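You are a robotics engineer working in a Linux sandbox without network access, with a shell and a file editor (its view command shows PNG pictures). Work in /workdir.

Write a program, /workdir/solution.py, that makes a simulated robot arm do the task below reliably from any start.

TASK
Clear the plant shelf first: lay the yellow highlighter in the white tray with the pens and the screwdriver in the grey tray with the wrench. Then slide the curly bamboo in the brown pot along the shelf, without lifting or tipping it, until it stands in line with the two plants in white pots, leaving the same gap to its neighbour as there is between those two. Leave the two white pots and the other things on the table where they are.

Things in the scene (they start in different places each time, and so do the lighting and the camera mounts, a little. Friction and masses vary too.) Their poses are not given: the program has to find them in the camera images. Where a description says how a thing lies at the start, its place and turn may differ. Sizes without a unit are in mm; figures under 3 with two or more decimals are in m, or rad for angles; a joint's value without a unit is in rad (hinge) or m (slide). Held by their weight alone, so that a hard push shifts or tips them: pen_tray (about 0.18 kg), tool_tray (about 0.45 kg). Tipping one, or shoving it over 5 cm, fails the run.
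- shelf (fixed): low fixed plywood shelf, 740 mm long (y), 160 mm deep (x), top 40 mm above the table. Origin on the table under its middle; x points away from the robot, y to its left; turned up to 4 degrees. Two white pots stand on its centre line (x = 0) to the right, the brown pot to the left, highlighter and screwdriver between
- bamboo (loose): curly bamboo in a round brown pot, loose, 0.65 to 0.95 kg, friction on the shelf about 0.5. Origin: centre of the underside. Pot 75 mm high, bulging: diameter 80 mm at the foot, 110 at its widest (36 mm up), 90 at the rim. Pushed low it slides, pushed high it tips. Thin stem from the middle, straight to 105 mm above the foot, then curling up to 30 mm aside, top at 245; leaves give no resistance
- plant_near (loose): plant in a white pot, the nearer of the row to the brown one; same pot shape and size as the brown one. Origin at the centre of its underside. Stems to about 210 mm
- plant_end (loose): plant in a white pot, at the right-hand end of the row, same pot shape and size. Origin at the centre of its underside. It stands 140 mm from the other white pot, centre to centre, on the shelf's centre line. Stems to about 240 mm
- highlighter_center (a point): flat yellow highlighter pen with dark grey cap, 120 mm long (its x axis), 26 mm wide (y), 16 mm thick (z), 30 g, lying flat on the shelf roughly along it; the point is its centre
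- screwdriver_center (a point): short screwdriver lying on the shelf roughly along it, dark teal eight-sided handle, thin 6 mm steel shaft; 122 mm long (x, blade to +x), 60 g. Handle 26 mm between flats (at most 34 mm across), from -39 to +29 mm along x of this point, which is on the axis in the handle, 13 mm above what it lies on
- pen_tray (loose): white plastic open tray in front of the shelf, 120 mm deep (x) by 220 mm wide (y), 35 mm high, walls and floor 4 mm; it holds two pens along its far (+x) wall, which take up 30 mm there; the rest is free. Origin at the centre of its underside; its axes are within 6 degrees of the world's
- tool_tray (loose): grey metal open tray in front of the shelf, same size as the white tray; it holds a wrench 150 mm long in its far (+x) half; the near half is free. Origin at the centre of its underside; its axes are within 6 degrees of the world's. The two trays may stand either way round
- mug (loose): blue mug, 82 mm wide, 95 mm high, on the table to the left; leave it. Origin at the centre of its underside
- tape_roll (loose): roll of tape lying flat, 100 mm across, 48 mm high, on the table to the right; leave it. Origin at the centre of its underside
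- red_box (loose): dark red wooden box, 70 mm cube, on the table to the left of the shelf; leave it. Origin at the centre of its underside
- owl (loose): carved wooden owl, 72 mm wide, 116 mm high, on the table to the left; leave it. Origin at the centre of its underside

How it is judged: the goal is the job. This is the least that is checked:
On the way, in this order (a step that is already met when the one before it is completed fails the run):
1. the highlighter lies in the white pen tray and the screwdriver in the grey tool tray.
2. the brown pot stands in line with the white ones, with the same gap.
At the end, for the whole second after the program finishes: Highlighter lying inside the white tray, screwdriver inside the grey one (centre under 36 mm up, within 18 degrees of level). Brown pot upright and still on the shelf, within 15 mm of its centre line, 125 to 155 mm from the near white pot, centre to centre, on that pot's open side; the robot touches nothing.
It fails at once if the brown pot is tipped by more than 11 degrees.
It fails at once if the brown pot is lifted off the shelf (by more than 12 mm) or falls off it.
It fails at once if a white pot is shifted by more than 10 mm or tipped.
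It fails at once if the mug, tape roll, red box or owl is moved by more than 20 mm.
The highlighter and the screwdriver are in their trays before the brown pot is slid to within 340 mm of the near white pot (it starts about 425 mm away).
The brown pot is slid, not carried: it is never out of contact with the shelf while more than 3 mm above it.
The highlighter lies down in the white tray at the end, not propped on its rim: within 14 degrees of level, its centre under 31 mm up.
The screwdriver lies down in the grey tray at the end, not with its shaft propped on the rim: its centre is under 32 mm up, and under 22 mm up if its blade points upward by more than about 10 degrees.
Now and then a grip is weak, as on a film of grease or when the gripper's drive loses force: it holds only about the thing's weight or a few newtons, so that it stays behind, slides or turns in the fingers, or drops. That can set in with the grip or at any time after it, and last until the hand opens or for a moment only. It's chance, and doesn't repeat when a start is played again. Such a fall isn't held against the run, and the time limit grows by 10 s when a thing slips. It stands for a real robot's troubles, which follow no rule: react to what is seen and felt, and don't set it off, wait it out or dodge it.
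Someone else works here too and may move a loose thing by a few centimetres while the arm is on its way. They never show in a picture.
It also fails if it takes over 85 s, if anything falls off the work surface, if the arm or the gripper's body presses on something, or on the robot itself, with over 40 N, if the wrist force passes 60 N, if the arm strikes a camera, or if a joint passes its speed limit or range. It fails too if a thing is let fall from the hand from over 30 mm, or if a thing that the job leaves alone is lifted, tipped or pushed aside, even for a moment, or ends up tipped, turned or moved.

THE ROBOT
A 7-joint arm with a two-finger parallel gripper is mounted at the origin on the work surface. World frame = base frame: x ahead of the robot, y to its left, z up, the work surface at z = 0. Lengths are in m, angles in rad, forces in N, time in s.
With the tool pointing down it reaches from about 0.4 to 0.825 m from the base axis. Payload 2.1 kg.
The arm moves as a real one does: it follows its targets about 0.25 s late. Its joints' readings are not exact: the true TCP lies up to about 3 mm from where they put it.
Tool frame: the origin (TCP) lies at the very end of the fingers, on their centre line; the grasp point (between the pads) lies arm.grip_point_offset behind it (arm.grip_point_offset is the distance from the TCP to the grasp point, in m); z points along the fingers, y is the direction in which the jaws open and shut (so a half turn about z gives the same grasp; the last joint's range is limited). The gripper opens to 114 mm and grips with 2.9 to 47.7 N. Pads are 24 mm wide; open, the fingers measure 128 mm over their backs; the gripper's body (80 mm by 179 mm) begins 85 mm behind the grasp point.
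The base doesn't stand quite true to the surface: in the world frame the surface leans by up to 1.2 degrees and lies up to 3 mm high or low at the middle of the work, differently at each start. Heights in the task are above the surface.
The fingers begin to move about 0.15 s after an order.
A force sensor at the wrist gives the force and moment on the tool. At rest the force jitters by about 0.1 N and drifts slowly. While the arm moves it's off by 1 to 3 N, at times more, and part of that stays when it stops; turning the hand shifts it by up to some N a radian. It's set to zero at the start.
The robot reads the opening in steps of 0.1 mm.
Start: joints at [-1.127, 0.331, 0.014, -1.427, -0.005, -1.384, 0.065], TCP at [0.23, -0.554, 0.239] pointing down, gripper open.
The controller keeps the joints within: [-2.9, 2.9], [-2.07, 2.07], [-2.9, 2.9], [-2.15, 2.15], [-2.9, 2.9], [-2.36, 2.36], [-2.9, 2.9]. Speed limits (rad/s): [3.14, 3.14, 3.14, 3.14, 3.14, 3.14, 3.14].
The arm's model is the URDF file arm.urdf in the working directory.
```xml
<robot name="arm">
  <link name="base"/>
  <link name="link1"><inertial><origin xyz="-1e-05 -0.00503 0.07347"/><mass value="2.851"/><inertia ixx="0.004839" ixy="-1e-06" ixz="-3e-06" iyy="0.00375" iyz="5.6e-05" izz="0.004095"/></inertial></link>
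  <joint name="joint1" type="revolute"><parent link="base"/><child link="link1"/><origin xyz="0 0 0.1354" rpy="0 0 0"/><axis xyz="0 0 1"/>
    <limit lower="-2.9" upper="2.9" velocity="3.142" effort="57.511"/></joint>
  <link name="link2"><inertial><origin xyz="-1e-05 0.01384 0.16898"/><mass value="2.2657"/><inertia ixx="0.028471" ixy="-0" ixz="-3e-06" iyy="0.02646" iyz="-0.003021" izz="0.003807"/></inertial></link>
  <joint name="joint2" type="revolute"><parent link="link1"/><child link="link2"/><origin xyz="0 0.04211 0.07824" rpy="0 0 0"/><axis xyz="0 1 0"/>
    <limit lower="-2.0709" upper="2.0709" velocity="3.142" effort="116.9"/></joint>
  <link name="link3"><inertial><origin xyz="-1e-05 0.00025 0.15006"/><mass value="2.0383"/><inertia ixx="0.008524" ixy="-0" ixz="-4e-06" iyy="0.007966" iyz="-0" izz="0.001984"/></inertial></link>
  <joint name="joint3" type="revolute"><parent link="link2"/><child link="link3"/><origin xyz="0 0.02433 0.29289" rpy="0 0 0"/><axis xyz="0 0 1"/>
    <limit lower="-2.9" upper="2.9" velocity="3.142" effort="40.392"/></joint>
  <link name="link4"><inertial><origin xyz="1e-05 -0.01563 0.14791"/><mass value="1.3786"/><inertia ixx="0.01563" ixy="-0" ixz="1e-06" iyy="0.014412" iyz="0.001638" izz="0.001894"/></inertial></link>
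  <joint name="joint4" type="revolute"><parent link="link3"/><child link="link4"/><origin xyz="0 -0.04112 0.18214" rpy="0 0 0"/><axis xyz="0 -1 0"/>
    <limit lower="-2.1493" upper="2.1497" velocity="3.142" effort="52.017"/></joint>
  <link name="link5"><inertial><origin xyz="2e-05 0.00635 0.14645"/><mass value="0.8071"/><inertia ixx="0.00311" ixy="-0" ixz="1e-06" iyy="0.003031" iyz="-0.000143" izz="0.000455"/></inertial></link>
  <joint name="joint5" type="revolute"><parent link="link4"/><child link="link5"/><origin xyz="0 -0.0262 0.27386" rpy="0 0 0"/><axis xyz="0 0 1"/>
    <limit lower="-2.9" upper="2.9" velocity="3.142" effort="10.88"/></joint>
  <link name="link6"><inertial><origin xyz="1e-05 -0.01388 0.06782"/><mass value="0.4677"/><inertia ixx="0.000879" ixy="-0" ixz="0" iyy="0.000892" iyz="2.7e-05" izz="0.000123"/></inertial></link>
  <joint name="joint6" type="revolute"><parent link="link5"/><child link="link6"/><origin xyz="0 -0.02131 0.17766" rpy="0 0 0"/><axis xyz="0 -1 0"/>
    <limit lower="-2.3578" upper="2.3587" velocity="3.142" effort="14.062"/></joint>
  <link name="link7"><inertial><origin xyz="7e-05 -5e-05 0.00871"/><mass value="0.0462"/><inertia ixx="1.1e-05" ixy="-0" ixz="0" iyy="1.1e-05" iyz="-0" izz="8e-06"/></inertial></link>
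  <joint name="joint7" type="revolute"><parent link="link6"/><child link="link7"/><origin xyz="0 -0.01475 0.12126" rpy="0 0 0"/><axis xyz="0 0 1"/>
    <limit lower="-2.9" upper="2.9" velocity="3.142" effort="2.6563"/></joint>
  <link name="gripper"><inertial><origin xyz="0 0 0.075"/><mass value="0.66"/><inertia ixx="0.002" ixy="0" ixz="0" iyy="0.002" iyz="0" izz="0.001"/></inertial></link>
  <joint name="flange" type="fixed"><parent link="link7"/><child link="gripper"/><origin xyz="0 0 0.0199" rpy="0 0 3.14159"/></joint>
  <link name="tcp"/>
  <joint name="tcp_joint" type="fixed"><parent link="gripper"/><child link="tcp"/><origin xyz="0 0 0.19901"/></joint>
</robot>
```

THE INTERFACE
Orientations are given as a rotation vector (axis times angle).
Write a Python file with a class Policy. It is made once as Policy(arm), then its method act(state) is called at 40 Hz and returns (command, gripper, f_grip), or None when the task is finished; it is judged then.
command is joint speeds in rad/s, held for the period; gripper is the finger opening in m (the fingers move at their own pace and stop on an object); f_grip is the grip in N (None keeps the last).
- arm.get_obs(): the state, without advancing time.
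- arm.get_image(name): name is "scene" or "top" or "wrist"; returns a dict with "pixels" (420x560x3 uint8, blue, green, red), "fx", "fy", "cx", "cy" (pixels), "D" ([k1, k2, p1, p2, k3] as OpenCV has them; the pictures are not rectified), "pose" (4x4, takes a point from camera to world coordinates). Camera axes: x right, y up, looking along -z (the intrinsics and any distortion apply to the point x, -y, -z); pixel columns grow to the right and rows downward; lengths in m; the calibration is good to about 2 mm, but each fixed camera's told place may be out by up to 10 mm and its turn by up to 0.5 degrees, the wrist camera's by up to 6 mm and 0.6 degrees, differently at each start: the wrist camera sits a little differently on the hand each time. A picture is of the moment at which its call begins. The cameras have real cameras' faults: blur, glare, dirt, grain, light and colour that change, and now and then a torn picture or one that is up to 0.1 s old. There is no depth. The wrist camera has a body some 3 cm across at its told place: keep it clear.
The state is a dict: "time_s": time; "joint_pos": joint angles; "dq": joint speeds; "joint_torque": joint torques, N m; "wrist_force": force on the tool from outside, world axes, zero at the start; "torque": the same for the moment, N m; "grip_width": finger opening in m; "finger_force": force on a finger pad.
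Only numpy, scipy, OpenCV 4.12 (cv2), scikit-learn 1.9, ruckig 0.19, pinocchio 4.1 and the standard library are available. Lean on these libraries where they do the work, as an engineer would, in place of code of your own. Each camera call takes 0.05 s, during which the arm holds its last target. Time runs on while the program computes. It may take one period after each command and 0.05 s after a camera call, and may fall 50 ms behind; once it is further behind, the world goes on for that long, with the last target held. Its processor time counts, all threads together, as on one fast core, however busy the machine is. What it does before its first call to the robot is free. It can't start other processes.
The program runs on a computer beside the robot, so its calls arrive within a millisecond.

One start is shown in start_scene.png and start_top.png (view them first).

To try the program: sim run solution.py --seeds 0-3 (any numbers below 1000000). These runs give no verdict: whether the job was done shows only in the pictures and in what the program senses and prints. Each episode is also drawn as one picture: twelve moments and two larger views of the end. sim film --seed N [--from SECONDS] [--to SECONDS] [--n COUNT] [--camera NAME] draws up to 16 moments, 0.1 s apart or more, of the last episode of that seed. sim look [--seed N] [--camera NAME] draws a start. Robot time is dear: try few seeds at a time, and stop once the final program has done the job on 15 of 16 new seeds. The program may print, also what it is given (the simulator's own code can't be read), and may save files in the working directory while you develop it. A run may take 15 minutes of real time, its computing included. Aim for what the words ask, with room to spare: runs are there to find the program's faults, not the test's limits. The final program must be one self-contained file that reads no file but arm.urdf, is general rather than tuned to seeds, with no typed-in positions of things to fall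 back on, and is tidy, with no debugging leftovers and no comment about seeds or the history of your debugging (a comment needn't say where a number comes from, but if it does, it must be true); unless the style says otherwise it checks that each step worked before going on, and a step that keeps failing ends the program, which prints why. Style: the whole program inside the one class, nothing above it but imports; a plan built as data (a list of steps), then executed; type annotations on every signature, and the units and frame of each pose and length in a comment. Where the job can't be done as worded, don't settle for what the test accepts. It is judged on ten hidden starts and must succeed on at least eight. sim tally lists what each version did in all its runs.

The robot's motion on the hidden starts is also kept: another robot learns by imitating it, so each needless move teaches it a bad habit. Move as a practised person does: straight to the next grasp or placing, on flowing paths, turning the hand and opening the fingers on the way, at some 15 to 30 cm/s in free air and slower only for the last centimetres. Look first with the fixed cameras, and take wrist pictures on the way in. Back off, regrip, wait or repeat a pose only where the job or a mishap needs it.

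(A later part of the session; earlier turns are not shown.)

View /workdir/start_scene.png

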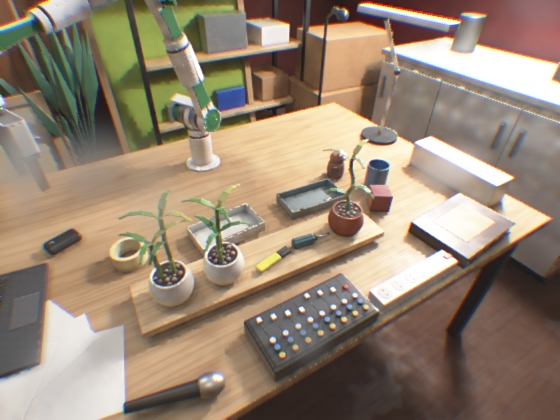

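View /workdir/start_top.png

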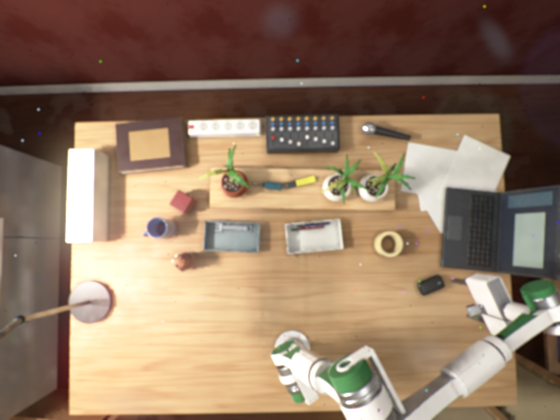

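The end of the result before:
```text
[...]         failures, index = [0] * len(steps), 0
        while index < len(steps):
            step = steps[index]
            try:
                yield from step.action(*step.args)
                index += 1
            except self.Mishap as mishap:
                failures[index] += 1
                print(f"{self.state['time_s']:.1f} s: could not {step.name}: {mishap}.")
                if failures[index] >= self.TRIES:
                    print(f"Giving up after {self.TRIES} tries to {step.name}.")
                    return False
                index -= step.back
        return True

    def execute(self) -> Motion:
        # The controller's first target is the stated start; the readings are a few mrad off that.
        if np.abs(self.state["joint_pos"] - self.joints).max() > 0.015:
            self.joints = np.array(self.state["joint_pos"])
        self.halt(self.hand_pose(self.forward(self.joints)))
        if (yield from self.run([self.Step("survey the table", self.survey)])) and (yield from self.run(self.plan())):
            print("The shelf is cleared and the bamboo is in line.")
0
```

```bash
cd /workdir && wc -l solution.py && sed -n 1,380p solution.py
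```

```bash
cd /workdir && sed -n 381,700p solution.py
```

```bash
cd /workdir && sed -n '701,$p' solution.py
```

```text
1042 solution.py
from collections import deque
from collections.abc import Callable, Generator, Iterable, Sequence
from dataclasses import dataclass, field
from itertools import combinations, permutations, product
from typing import Any

import cv2
import numpy as np
import pinocchio as pin
import ruckig
from numpy.lib.stride_tricks import sliding_window_view
from scipy.optimize import lsq_linear


class Policy:
    """Stows the highlighter and the screwdriver, then slides the bamboo into the row of pots.

    Units are m, rad, s and N, and positions are in the world frame, unless a comment says otherwise.
    A thing's pose is [x, y, z, yaw, pitch] of its own frame, as the task describes that frame.
    A hand pose is [x, y, z, yaw, lean] of the TCP. At zero yaw and lean the fingers point down, the
    jaws open along x and the camera is on the -y side; lean tips the hand back, away from that side.
    """

    Command = tuple[np.ndarray, float, float]  # joint speeds (rad/s), opening (m), grip (N)
    Motion = Generator[Command, None, None]

    class Mishap(Exception):
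        """A step did not work; the message says why."""

    @dataclass
    class Step:
        name: str
        action: Callable[..., "Policy.Motion"]
        args: tuple[str, ...] = ()
        back: int = 0  # how many steps to go back when this one fails

    @dataclass
    class Part:
        """A convex piece of a thing, told from its surroundings by colour."""
        points: np.ndarray  # m, the thing's frame
        tint: tuple[float, float, float]  # weights on log blue, green, red; higher inside the piece
        samples: int  # points taken along its outline
        shiny: bool = False  # it may show brighter or darker than its surroundings

    @dataclass
    class View:
        pixels: np.ndarray  # blue, green, red, and 255 where the hand does not hide the scene
        matrix: np.ndarray  # intrinsics, pixels
        distortion: np.ndarray
        axes: np.ndarray  # turns world vectors into OpenCV's camera frame
        eye: np.ndarray  # m, world
        tcp: np.ndarray  # 4x4, tool to world, when the picture was taken

    @dataclass
    class Match:
        pose: np.ndarray  # thing's pose, world
        score: float  # mean contrast along the part of the outline that is in view, at most 1
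        seen: float  # share of the outline that is in view

    @dataclass
    class Hold:
        """How an item sits in the fingers."""
        item: str
        lean: float  # rad, the hand's lean when it was picked up
        facing: float  # +1 if the item's x points to the back of the hand, else -1
        rise: float  # m, the item's centre above the TCP
        area: np.ndarray  # where it showed in the wrist picture when it was gripped
        gripped: tuple[float, float]  # its slide and pitch at that moment
        offset: np.ndarray | float = 0.0  # pixels, from where the camera's told pose puts it to that area
        slide: float = 0.0  # m, the item's centre along its own axis from the TCP, toward the back of the hand
        pitch: float = 0.0  # rad, the item's pitch in the world
        sightings: list[tuple[float, float]] = field(default_factory=list)  # slide and pitch in each picture

    PERIOD = 0.025  # s
    LOOK_EVERY = 0.225  # s between pictures on the move
    TRIES = 5  # failures of one step that end the program
    JOINT_RANGE = np.array([2.9, 2.07, 2.9, 2.15, 2.9, 2.36, 2.9]) - 0.04  # rad, either way
    START_JOINTS = np.array([-1.127, 0.331, 0.014, -1.427, -0.005, -1.384, 0.065])  # rad
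    JOINT_SPEED = 2.6  # rad/s
    WORK_AREA = ((0.30, 0.84), (-0.54, 0.54))  # m, world x and y: the table ahead, within reach

    SHELF_TOP, SHELF_DEPTH = 0.040, 0.160  # m
    TRAY_SIZE, TRAY_WALL = np.array([0.120, 0.220, 0.035]), 0.004  # m, tray frame
    POT_RADIUS, POT_SPACING, POT_START = 0.055, 0.140, 0.425  # m; the last two centre to centre
    POTS = ("bamboo", "plant_near", "plant_end")
    TRAY_OF = {"highlighter": "pen_tray", "screwdriver": "tool_tray"}
    ITEM_WIDTH = 0.026  # m, of either item
    AXIS_HEIGHT = {"highlighter": 0.008, "screwdriver": 0.013}  # m above what it lies on
    ENDS = {"highlighter": (-0.060, 0.060), "screwdriver": (-0.039, 0.083)}  # m, own x
    OWN_COLOUR = {"highlighter": 0.5, "screwdriver": 0.68}  # share of its tint that no background has
    FREE_UP_TO = {"pen_tray": 0.026, "tool_tray": 0.020}  # m, tray x: far edge of the free floor
    LAY_AT = {"pen_tray": -0.015, "tool_tray": -0.018}  # m, tray x

    FREE_SPEED, DESCENT_SPEED, TOUCH_SPEED, PUSH_SPEED = 0.28, 0.16, 0.024, 0.13  # m/s
    PAD_HALF = 0.012  # m, half a finger's width along tool x
    WIDE, OPEN = 0.110, 0.066  # m, finger opening to search; to pick and to cradle the pot
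    GRIP, LIGHT_GRIP = 25.0, 5.0  # N
    TOUCH_FORCE, BUMP_FORCE = 3.0, 30.0  # N
    DRAW_FORCE = (4.0, 12.0)  # N, least and most pressure on an item that is drawn along
    HOVER, CARRY, LOOKOUT = 0.075, 0.125, 0.25  # m: TCP above a grasp; above the table; likewise
    PUSH_LEAN, PUSH_HEIGHT = 0.62, 0.026  # rad; m, TCP above the shelf
    SLOW_ZONE = 0.009  # m above the expected contact, where a descent slows to a touch
    EASE_OFF = 0.003  # m, rise of the target that ends a touch
    TIGHT = 0.004  # m, least clearance for a finger beside a wall
    SWUNG = 0.1  # rad, pitch of a held item beyond which it is laid down end first
    POT_TOLERANCE = 0.009  # m, miss of the bamboo's place that is put right
    MIN_SCORE = 0.3  # outline contrast below which a thing counts as not seen

    def __init__(self, arm: Any) -> None:
        cv2.setNumThreads(1)
        self.arm = arm
        self.model = pin.buildModelFromUrdf("arm.urdf")
        self.data = self.model.createData()
        self.tcp_id = self.model.getFrameId("tcp")
        self.parts = self.build_parts()
        self.state: dict[str, Any] = {}

        self.generator = ruckig.Ruckig(5, self.PERIOD)
        self.path, self.path_out = ruckig.InputParameter(5), ruckig.OutputParameter(5)
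        self.path.max_acceleration = [0.8, 0.8, 0.8, 2.5, 2.5]  # m/s^2 and rad/s^2, as a hand pose
        self.path.max_jerk = [6.0, 6.0, 6.0, 15.0, 15.0]
        self.joints = self.START_JOINTS.copy()  # rad, the controller's present target
        self.clock = self.next_look = 0.0  # s: the time the path has reached; the next picture
        self.opening, self.grip = self.WIDE, self.GRIP
        self.history: deque[dict[str, Any]] = deque(maxlen=20)  # the last periods' states

        self.poses: dict[str, np.ndarray] = {}  # thing's pose, world
        self.glimpses: dict[str, np.ndarray] = {}  # thing's pose, world, in the last wrist picture
        self.sighted: dict[str, float] = {}  # s, when each pose was last confirmed
        self.camera_shift = 0.0  # m, the wrist camera's place to the right of its told one
        self.blade_evidence = 0.03  # outline contrast in favour of the screwdriver's present direction
        self.scene_xy: dict[str, np.ndarray] = {}  # m, world as the scene camera has it
        self.first_fits: dict[str, list[Policy.Match]] = {}  # in the first scene and top pictures
        self.top_to_scene = np.zeros(2)  # m, world x and y: scene minus top camera
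        self.scene_errors: dict[str, np.ndarray] = {}  # m, world x and y: true minus scene camera, by witness
        self.touches: list[np.ndarray] = []  # m, world: the table's plane under each touch of the shelf
        self.plane = np.zeros(3)  # table height (m) amid the work area, slopes along world x and y
        self.hold: Policy.Hold | None = None
        self.strayed: set[str] = set()  # items that no longer lie as they were first found
        self.lost: set[str] = set()  # items that must be searched for
        self.program = self.execute()

    def act(self, state: dict[str, Any]) -> Command | None:
        self.state = state
        self.history.append(state)
        return next(self.program, None)

    # ------------------------------------------------------------------ vision

    def build_parts(self) -> dict[str, list[Part]]:
        def box(*spans: Sequence[float]) -> np.ndarray:
            return np.array(list(product(*spans)))

        def lathe(profile: Iterable[tuple[float, float]], sides: int) -> np.ndarray:
            """Rings about z, from (height, radius) pairs in m."""
            angles = (np.arange(sides) + 0.5) * 2 * np.pi / sides
            return np.array([(r * np.cos(a), r * np.sin(a), z) for z, r in profile for a in angles])

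        pot = lathe([(0, 0.040), (0.017, 0.051), (0.036, 0.055), (0.056, 0.052), (0.075, 0.045)], 24)
        mouth = lathe([(0.075, 0.039)], 32)
        shaft = lathe([(0.031, 0.004), (0.081, 0.004)], 4)[:, ::-1]
        depth, width, height = self.TRAY_SIZE
        tray = [self.Part(box((-depth / 2, depth / 2), (-width / 2, width / 2), (0, height)), (5, 0, -5), 64)]
        white_pot = [self.Part(pot, (6, 0, -6), 40), self.Part(mouth, (0, -2, 0), 16)]
        return {
            "highlighter": [
                self.Part(box((-0.059, 0.019), (-0.012, 0.012), (-0.004, 0.007)), (-2.5, 5, -2.5), 36),
                self.Part(box((0.021, 0.059), (-0.012, 0.012), (-0.004, 0.007)), (0.5, -1, -1), 18)],
            "screwdriver": [
                self.Part(lathe([(-0.038, 0.0155), (0.022, 0.0155)], 8)[:, ::-1], (1, 3, -4.3), 40),
                self.Part(shaft, (4, 0, -4), 10), self.Part(shaft, (0, 3, 0), 10, shiny=True)],
            "bamboo": [self.Part(pot, (0, -5, 5), 80)],
            "white_mouth": [self.Part(mouth, (0, -1.5, 0), 64)],
            "plant_near": white_pot, "plant_end": white_pot, "pen_tray": tray, "tool_tray": tray}

    def look(self, camera: str, frames: int = 1) -> View:
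        """Takes a picture, or the median of several, with the hand blanked out of a wrist picture."""
        state = self.arm.get_obs()
        shots = [self.arm.get_image(camera) for _ in range(frames)]
        shot = shots[0]
        colour = np.sort([s["pixels"] for s in shots], axis=0)[frames // 2] if frames > 1 else shot["pixels"]
        view = self.View(
            cv2.cvtColor(colour, cv2.COLOR_BGR2BGRA),
            np.array([[shot["fx"], 0, shot["cx"]], [0, shot["fy"], shot["cy"]], [0, 0, 1]]),
            np.asarray(shot["D"], float), (shot["pose"][:3, :3] * [1, -1, -1]).T, shot["pose"][:3, 3],
            self.forward(state["joint_pos"]))
        self.state = self.arm.get_obs()
        self.next_look = state["time_s"] + self.LOOK_EVERY
        if camera == "wrist":
            view.eye = view.eye + self.camera_shift * view.axes[0]
            inner = state["grip_width"] / 2 - 0.001
            # m, tool frame, with a margin: one finger, and the carriage it rides on
            finger = [(x, inner + y, z) for x in (-0.014, 0.014)
                      for y, z in ((0, 0.001), (0.007, 0.001), (0, -0.095), (0.014, -0.095))]
            carriage = list(product((-0.04, 0.011), (inner, 0.09), (-0.092,)))
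            clear = np.full(colour.shape[:2], 255, np.uint8)
            for piece, side in product((finger, carriage), (1, -1)):
                points = (np.array(piece) * [1, side, 1]) @ view.tcp[:3, :3].T + view.tcp[:3, 3]
                rays = (points - view.eye) @ view.axes.T @ view.matrix.T
                cv2.fillConvexPoly(clear, cv2.convexHull(np.int32(rays[:, :2] / rays[:, 2:])), 0)
            view.pixels[..., 3] = clear
        return view

    @staticmethod
    def rectify(view: View, centre: np.ndarray, half: np.ndarray, cell: float) -> np.ndarray:
        """The picture on a level grid, [y, x, channel], `half` cells of `cell` m around a world point."""
        corner = centre - view.eye - np.r_[half * cell, 0]
        to_ray = view.axes @ np.column_stack([(cell, 0, 0), (0, cell, 0), corner])
        maps = cv2.initUndistortRectifyMap(view.matrix, view.distortion, np.linalg.inv(to_ray), np.eye(3),
                                           tuple(int(n) for n in 2 * half + 1), cv2.CV_32FC1)
        blur = 0.45 * cell * view.matrix[0, 0] / np.linalg.norm(centre - view.eye)  # pixels
        pixels = cv2.GaussianBlur(view.pixels, (0, 0), blur) if blur > 0.7 else view.pixels
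        return cv2.remap(pixels, *maps, cv2.INTER_LINEAR).astype(np.float32)

    @staticmethod
    def log_colours(view: View, patch: np.ndarray) -> np.ndarray:
        """Log blue, green and red of a patch of a view, floored against grain; NaN where it is hidden."""
        logs = np.log(patch[..., :3] + 4 + 0.08 * view.pixels[::16, ::16, :3].mean(dtype=np.float32))
        logs[patch[..., 3] < 250] = np.nan
        return logs

    @staticmethod
    def outline(part: Part, pose: np.ndarray, eye: np.ndarray, level: float) -> tuple[np.ndarray, np.ndarray]:
        """Points (m, world x and y) and outward normals of a silhouette cast from `eye` on z = `level`."""
        rays = part.points @ pin.rpy.rpyToMatrix(0.0, pose[4], pose[3]).T + pose[:3] - eye
        flat = eye[:2] + rays[:, :2] * (level - eye[2]) / rays[:, 2:]
        hull = cv2.convexHull(flat.astype(np.float32))[:, 0].astype(float)
        edges = np.roll(hull, -1, axis=0) - hull
        lengths = np.linalg.norm(edges, axis=1) + 1e-9
        ends = np.cumsum(lengths)
        along = (np.arange(part.samples) + 0.5) * ends[-1] / part.samples
        index = np.searchsorted(ends, along)
        tangents = edges[index] / lengths[index, None]
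        points = hull[index] + tangents * (along - ends[index] + lengths[index])[:, None]
        return points, tangents[:, ::-1] * [1, -1]

    def scan(self, view: View, name: str, guesses: Sequence[np.ndarray], reach: Sequence[float],
             cell: float) -> tuple[np.ndarray, np.ndarray]:
        """Outline contrast and share in view, [guess, y, x], of poses shifted by up to `reach` (m).

        The shifts are steps of `cell` (m) in the level plane through the middle of the first guess.
        """
        parts = self.parts[name]
        centre = guesses[0][:3] + [0, 0, parts[0].points[:, 2].mean()]
        gap = max(1.2 * cell, 1.2 * np.linalg.norm(centre - view.eye) / view.matrix[0, 0], 0.002)  # m
        probes = []  # cells from the centre, [part][guess, inside or outside, sample, x and y]
        for part in parts:
            lines = [self.outline(part, guess, view.eye, centre[2]) for guess in guesses]
            spots = np.array([(points - gap * normals, points + gap * normals) for points, normals in lines])
            probes.append(np.rint((spots - centre[:2]) / cell).astype(int))
        border = np.max([np.abs(p).max(axis=(0, 1, 2)) for p in probes], axis=0)
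        steps = np.rint(np.array(reach) / cell).astype(int)
        logs = self.log_colours(view, self.rectify(view, centre, border + steps, cell))
        shape = (2 * steps[1] + 1, 2 * steps[0] + 1)
        score, seen = np.zeros((2, len(guesses), *shape), np.float32)
        for part, probe in zip(parts, probes):
            windows = sliding_window_view(logs @ np.float32(part.tint), shape)
            for k, (inside, outside) in enumerate(probe + border):
                contrast = windows[inside[:, 1], inside[:, 0]] - windows[outside[:, 1], outside[:, 0]]
                valid = contrast == contrast
                contrast /= 0.5 + np.abs(contrast)
                score[k] += np.sum(1.5 * np.abs(contrast) - 0.35 if part.shiny else contrast, axis=0, where=valid)
                seen[k] += valid.sum(axis=0)
        total = sum(part.samples for part in parts)
        return score / total, seen / total

    def match(self, view: View, name: str, guesses: Sequence[np.ndarray], reach: Sequence[float],
              cell: float) -> Match:
        """The best of the poses that `scan` tries."""
        score, seen = self.scan(view, name, guesses, reach, cell)
        best = np.unravel_index(score.argmax(), score.shape)
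        shift = (np.array(best[:0:-1]) - np.array(score.shape[:0:-1]) // 2) * cell
        pose = guesses[best[0]].copy()
        pose[:2] += shift * (view.eye[2] - pose[2]) / (view.eye[2] - guesses[0][2])
        return self.Match(pose, float(score[best] / max(seen[best], 0.5)), float(seen[best]))

    @staticmethod
    def turned(pose: np.ndarray, turns: Iterable[float]) -> list[np.ndarray]:
        return [pose + [0, 0, 0, turn, 0] for turn in turns]

    def locate(self, view: View, name: str, guess: np.ndarray, reach: float) -> Match:
        """Finds a thing within `reach` (m) of a guessed pose: coarsely, then to a millimetre."""
        step = 0.0 if name in self.POTS else 0.14 if name in self.TRAY_OF else 0.07  # rad
        counts = np.arange(-3, 4) if step else np.zeros(1)
        rough = self.match(view, name, self.turned(guess, counts * step), (reach, reach), 0.003)
        return self.match(view, name, self.turned(rough.pose, counts * step / 5), (0.005, 0.005), 0.001)

    def candidates(self, views: Sequence[View], name: str, area: Sequence[Sequence[float]], z: float,
                   yaws: Sequence[float], count: int) -> list[Match]:
        """The likeliest poses at height `z` (m) in an area (m, world x and y spans), by all views."""
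        cell, tile = 0.005, 37  # m; cells along a tile, over which a silhouette keeps its shape
        span = cell * tile
        xs, ys = (np.arange(low, high, span) + tile // 2 * cell for low, high in area)
        total = 0
        for view in views:
            score = np.block([[self.scan(view, name, self.turned(np.array([x, y, z, 0, 0]), yaws),
                                         (tile // 2 * cell,) * 2, cell)[0] for x in xs] for y in ys])
            # The dilation allows for the cameras' disagreement, the blur centres the plateau it leaves.
            total += np.array([cv2.blur(cv2.dilate(layer, np.ones((5, 5))), (3, 3)) for layer in score])
        total = total[:, :int(np.ptp(area[1]) / cell) + 1, :int(np.ptp(area[0]) / cell) + 1] / len(views)
        found = []
        for _ in range(count):
            k, row, col = np.unravel_index(total.argmax(), total.shape)
            pose = np.array([area[0][0] + col * cell, area[1][0] + row * cell, z, yaws[k], 0])
            found.append(self.Match(pose, float(total[k, row, col]), 1.0))
            total[:, max(row - 10, 0):row + 11, max(col - 10, 0):col + 11] = -1
        return found

    def settle_on(self, views: Sequence[View], name: str, rough: Match) -> None:
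        """Records a thing's pose from the scene and top views, each weighted by how well it shows it."""
        if rough.score < 0.5 * self.MIN_SCORE:
            raise self.Mishap(f"the fixed cameras do not show the {name}")
        fits = [self.locate(view, name, rough.pose, 0.021) for view in views]
        self.poses[name] = np.average([f.pose for f in fits], axis=0,
                                      weights=[max(f.score, 0.01) ** 2 for f in fits])
        self.first_fits[name] = fits

    def find_pots(self, views: Sequence[View]) -> None:
        """Picks the brown and the two white pots that stand as the task says they do."""
        browns = self.candidates(views, "bamboo", self.WORK_AREA, self.SHELF_TOP, [0.0], 4)
        whites = self.candidates(views, "plant_near", self.WORK_AREA, self.SHELF_TOP, [0.0], 8)
        rows = [(brown, near, end) for brown in browns for near, end in permutations(whites, 2)
                if np.hypot(*(near.pose - end.pose)[:2] - [0, self.POT_SPACING]) < 0.03
                and np.hypot(*(brown.pose - near.pose)[:2] - [0, self.POT_START]) < 0.12]
        if not rows:
            raise self.Mishap("no row of three pots is in sight")
        for name, rough in zip(self.POTS, max(rows, key=lambda row: sum(m.score for m in row))):
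            self.settle_on(views, name, rough)

    def find_items(self, views: Sequence[View]) -> None:
        brown, near = self.poses["bamboo"], self.poses["plant_near"]
        middle = (brown[0] + near[0]) / 2
        area = ((middle - 0.09, middle + 0.09), (near[1] + self.POT_RADIUS, brown[1] - self.POT_RADIUS))
        for name, height in self.AXIS_HEIGHT.items():
            ways = [self.candidates(views, name, area, self.SHELF_TOP + height, way + np.linspace(-0.45, 0.45, 7), 1)[0]
                    for way in (np.pi / 2, -np.pi / 2)]
            self.settle_on(views, name, max(ways, key=lambda way: sum(
                self.locate(view, name, way.pose, 0.021).score for view in views)))

    def find_trays(self, views: Sequence[View]) -> None:
        """Picks two trays in front of the shelf; the brighter one is the pen tray."""
        def brightness(tray: Policy.Match) -> float:
            floors = [self.rectify(view, tray.pose[:3], np.array([7, 18]), 0.004) for view in views]
            return sum(np.log(np.median(floor[..., :3]) + 1) for floor in floors)

        front = (self.poses["bamboo"][0] + self.poses["plant_near"][0] - self.SHELF_DEPTH) / 2
        area = ((front - 0.28, front - 0.04), self.WORK_AREA[1])
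        trays = self.candidates(views, "pen_tray", area, 0.0, [-0.07, 0.0, 0.07], 6)
        pairs = [(a, b) for a, b in combinations(trays, 2) if np.any(abs(a.pose - b.pose)[:3] > self.TRAY_SIZE)]
        if not pairs:
            raise self.Mishap("no two trays are in sight")
        pair = max(pairs, key=lambda two: two[0].score + two[1].score)
        for name, rough in zip(("tool_tray", "pen_tray"), sorted(pair, key=brightness)):
            self.settle_on(views, name, rough)

    def align_cameras(self, scene: View) -> None:
        """Puts everything in the scene camera's terms, by way of the top camera where glare hides a thing."""
        gaps = [fits[0].pose[:2] - fits[1].pose[:2] for fits in self.first_fits.values()
                if min(fit.score for fit in fits) > self.MIN_SCORE]
        self.top_to_scene = np.median(gaps, axis=0) if gaps else np.zeros(2)
        self.scene_errors["top"] = -self.top_to_scene / 2
        for name, (in_scene, in_top) in self.first_fits.items():
            clear = in_scene.score > min(self.MIN_SCORE, in_top.score)
            self.scene_xy[name] = in_scene.pose[:2] if clear else in_top.pose[:2] + self.top_to_scene
        # The row is extended from the white pots, so they are pinned down by their sharpest edge.
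        for name in self.POTS[1:]:
            guess = np.r_[self.scene_xy[name], self.SHELF_TOP, 0, 0]
            mouth = self.match(scene, "white_mouth", [guess], (0.006, 0.006), 0.0005)
            if mouth.score > 0.5 * self.MIN_SCORE:
                self.scene_xy[name] = mouth.pose[:2]

    def orient(self, view: View, name: str, found: Match) -> Match:
        """Turns the screwdriver end for end once the pictures so far show its thin shaft on the other side."""
        if name != "screwdriver":
            return found
        middle = self.parts[name][0].points[:, 0].mean()  # m, own x of the handle's middle
        reverse = found.pose * [1, 1, 1, 1, -1] + np.r_[2 * middle * self.heading(found.pose[3]), 0, np.pi, 0]
        other = self.match(view, name, self.turned(reverse, np.linspace(-0.09, 0.09, 7)), (0.006, 0.006), 0.001)
        lead = self.blade_evidence + found.score * found.seen - other.score * other.seen
        self.blade_evidence = min(abs(lead), 0.15)
```

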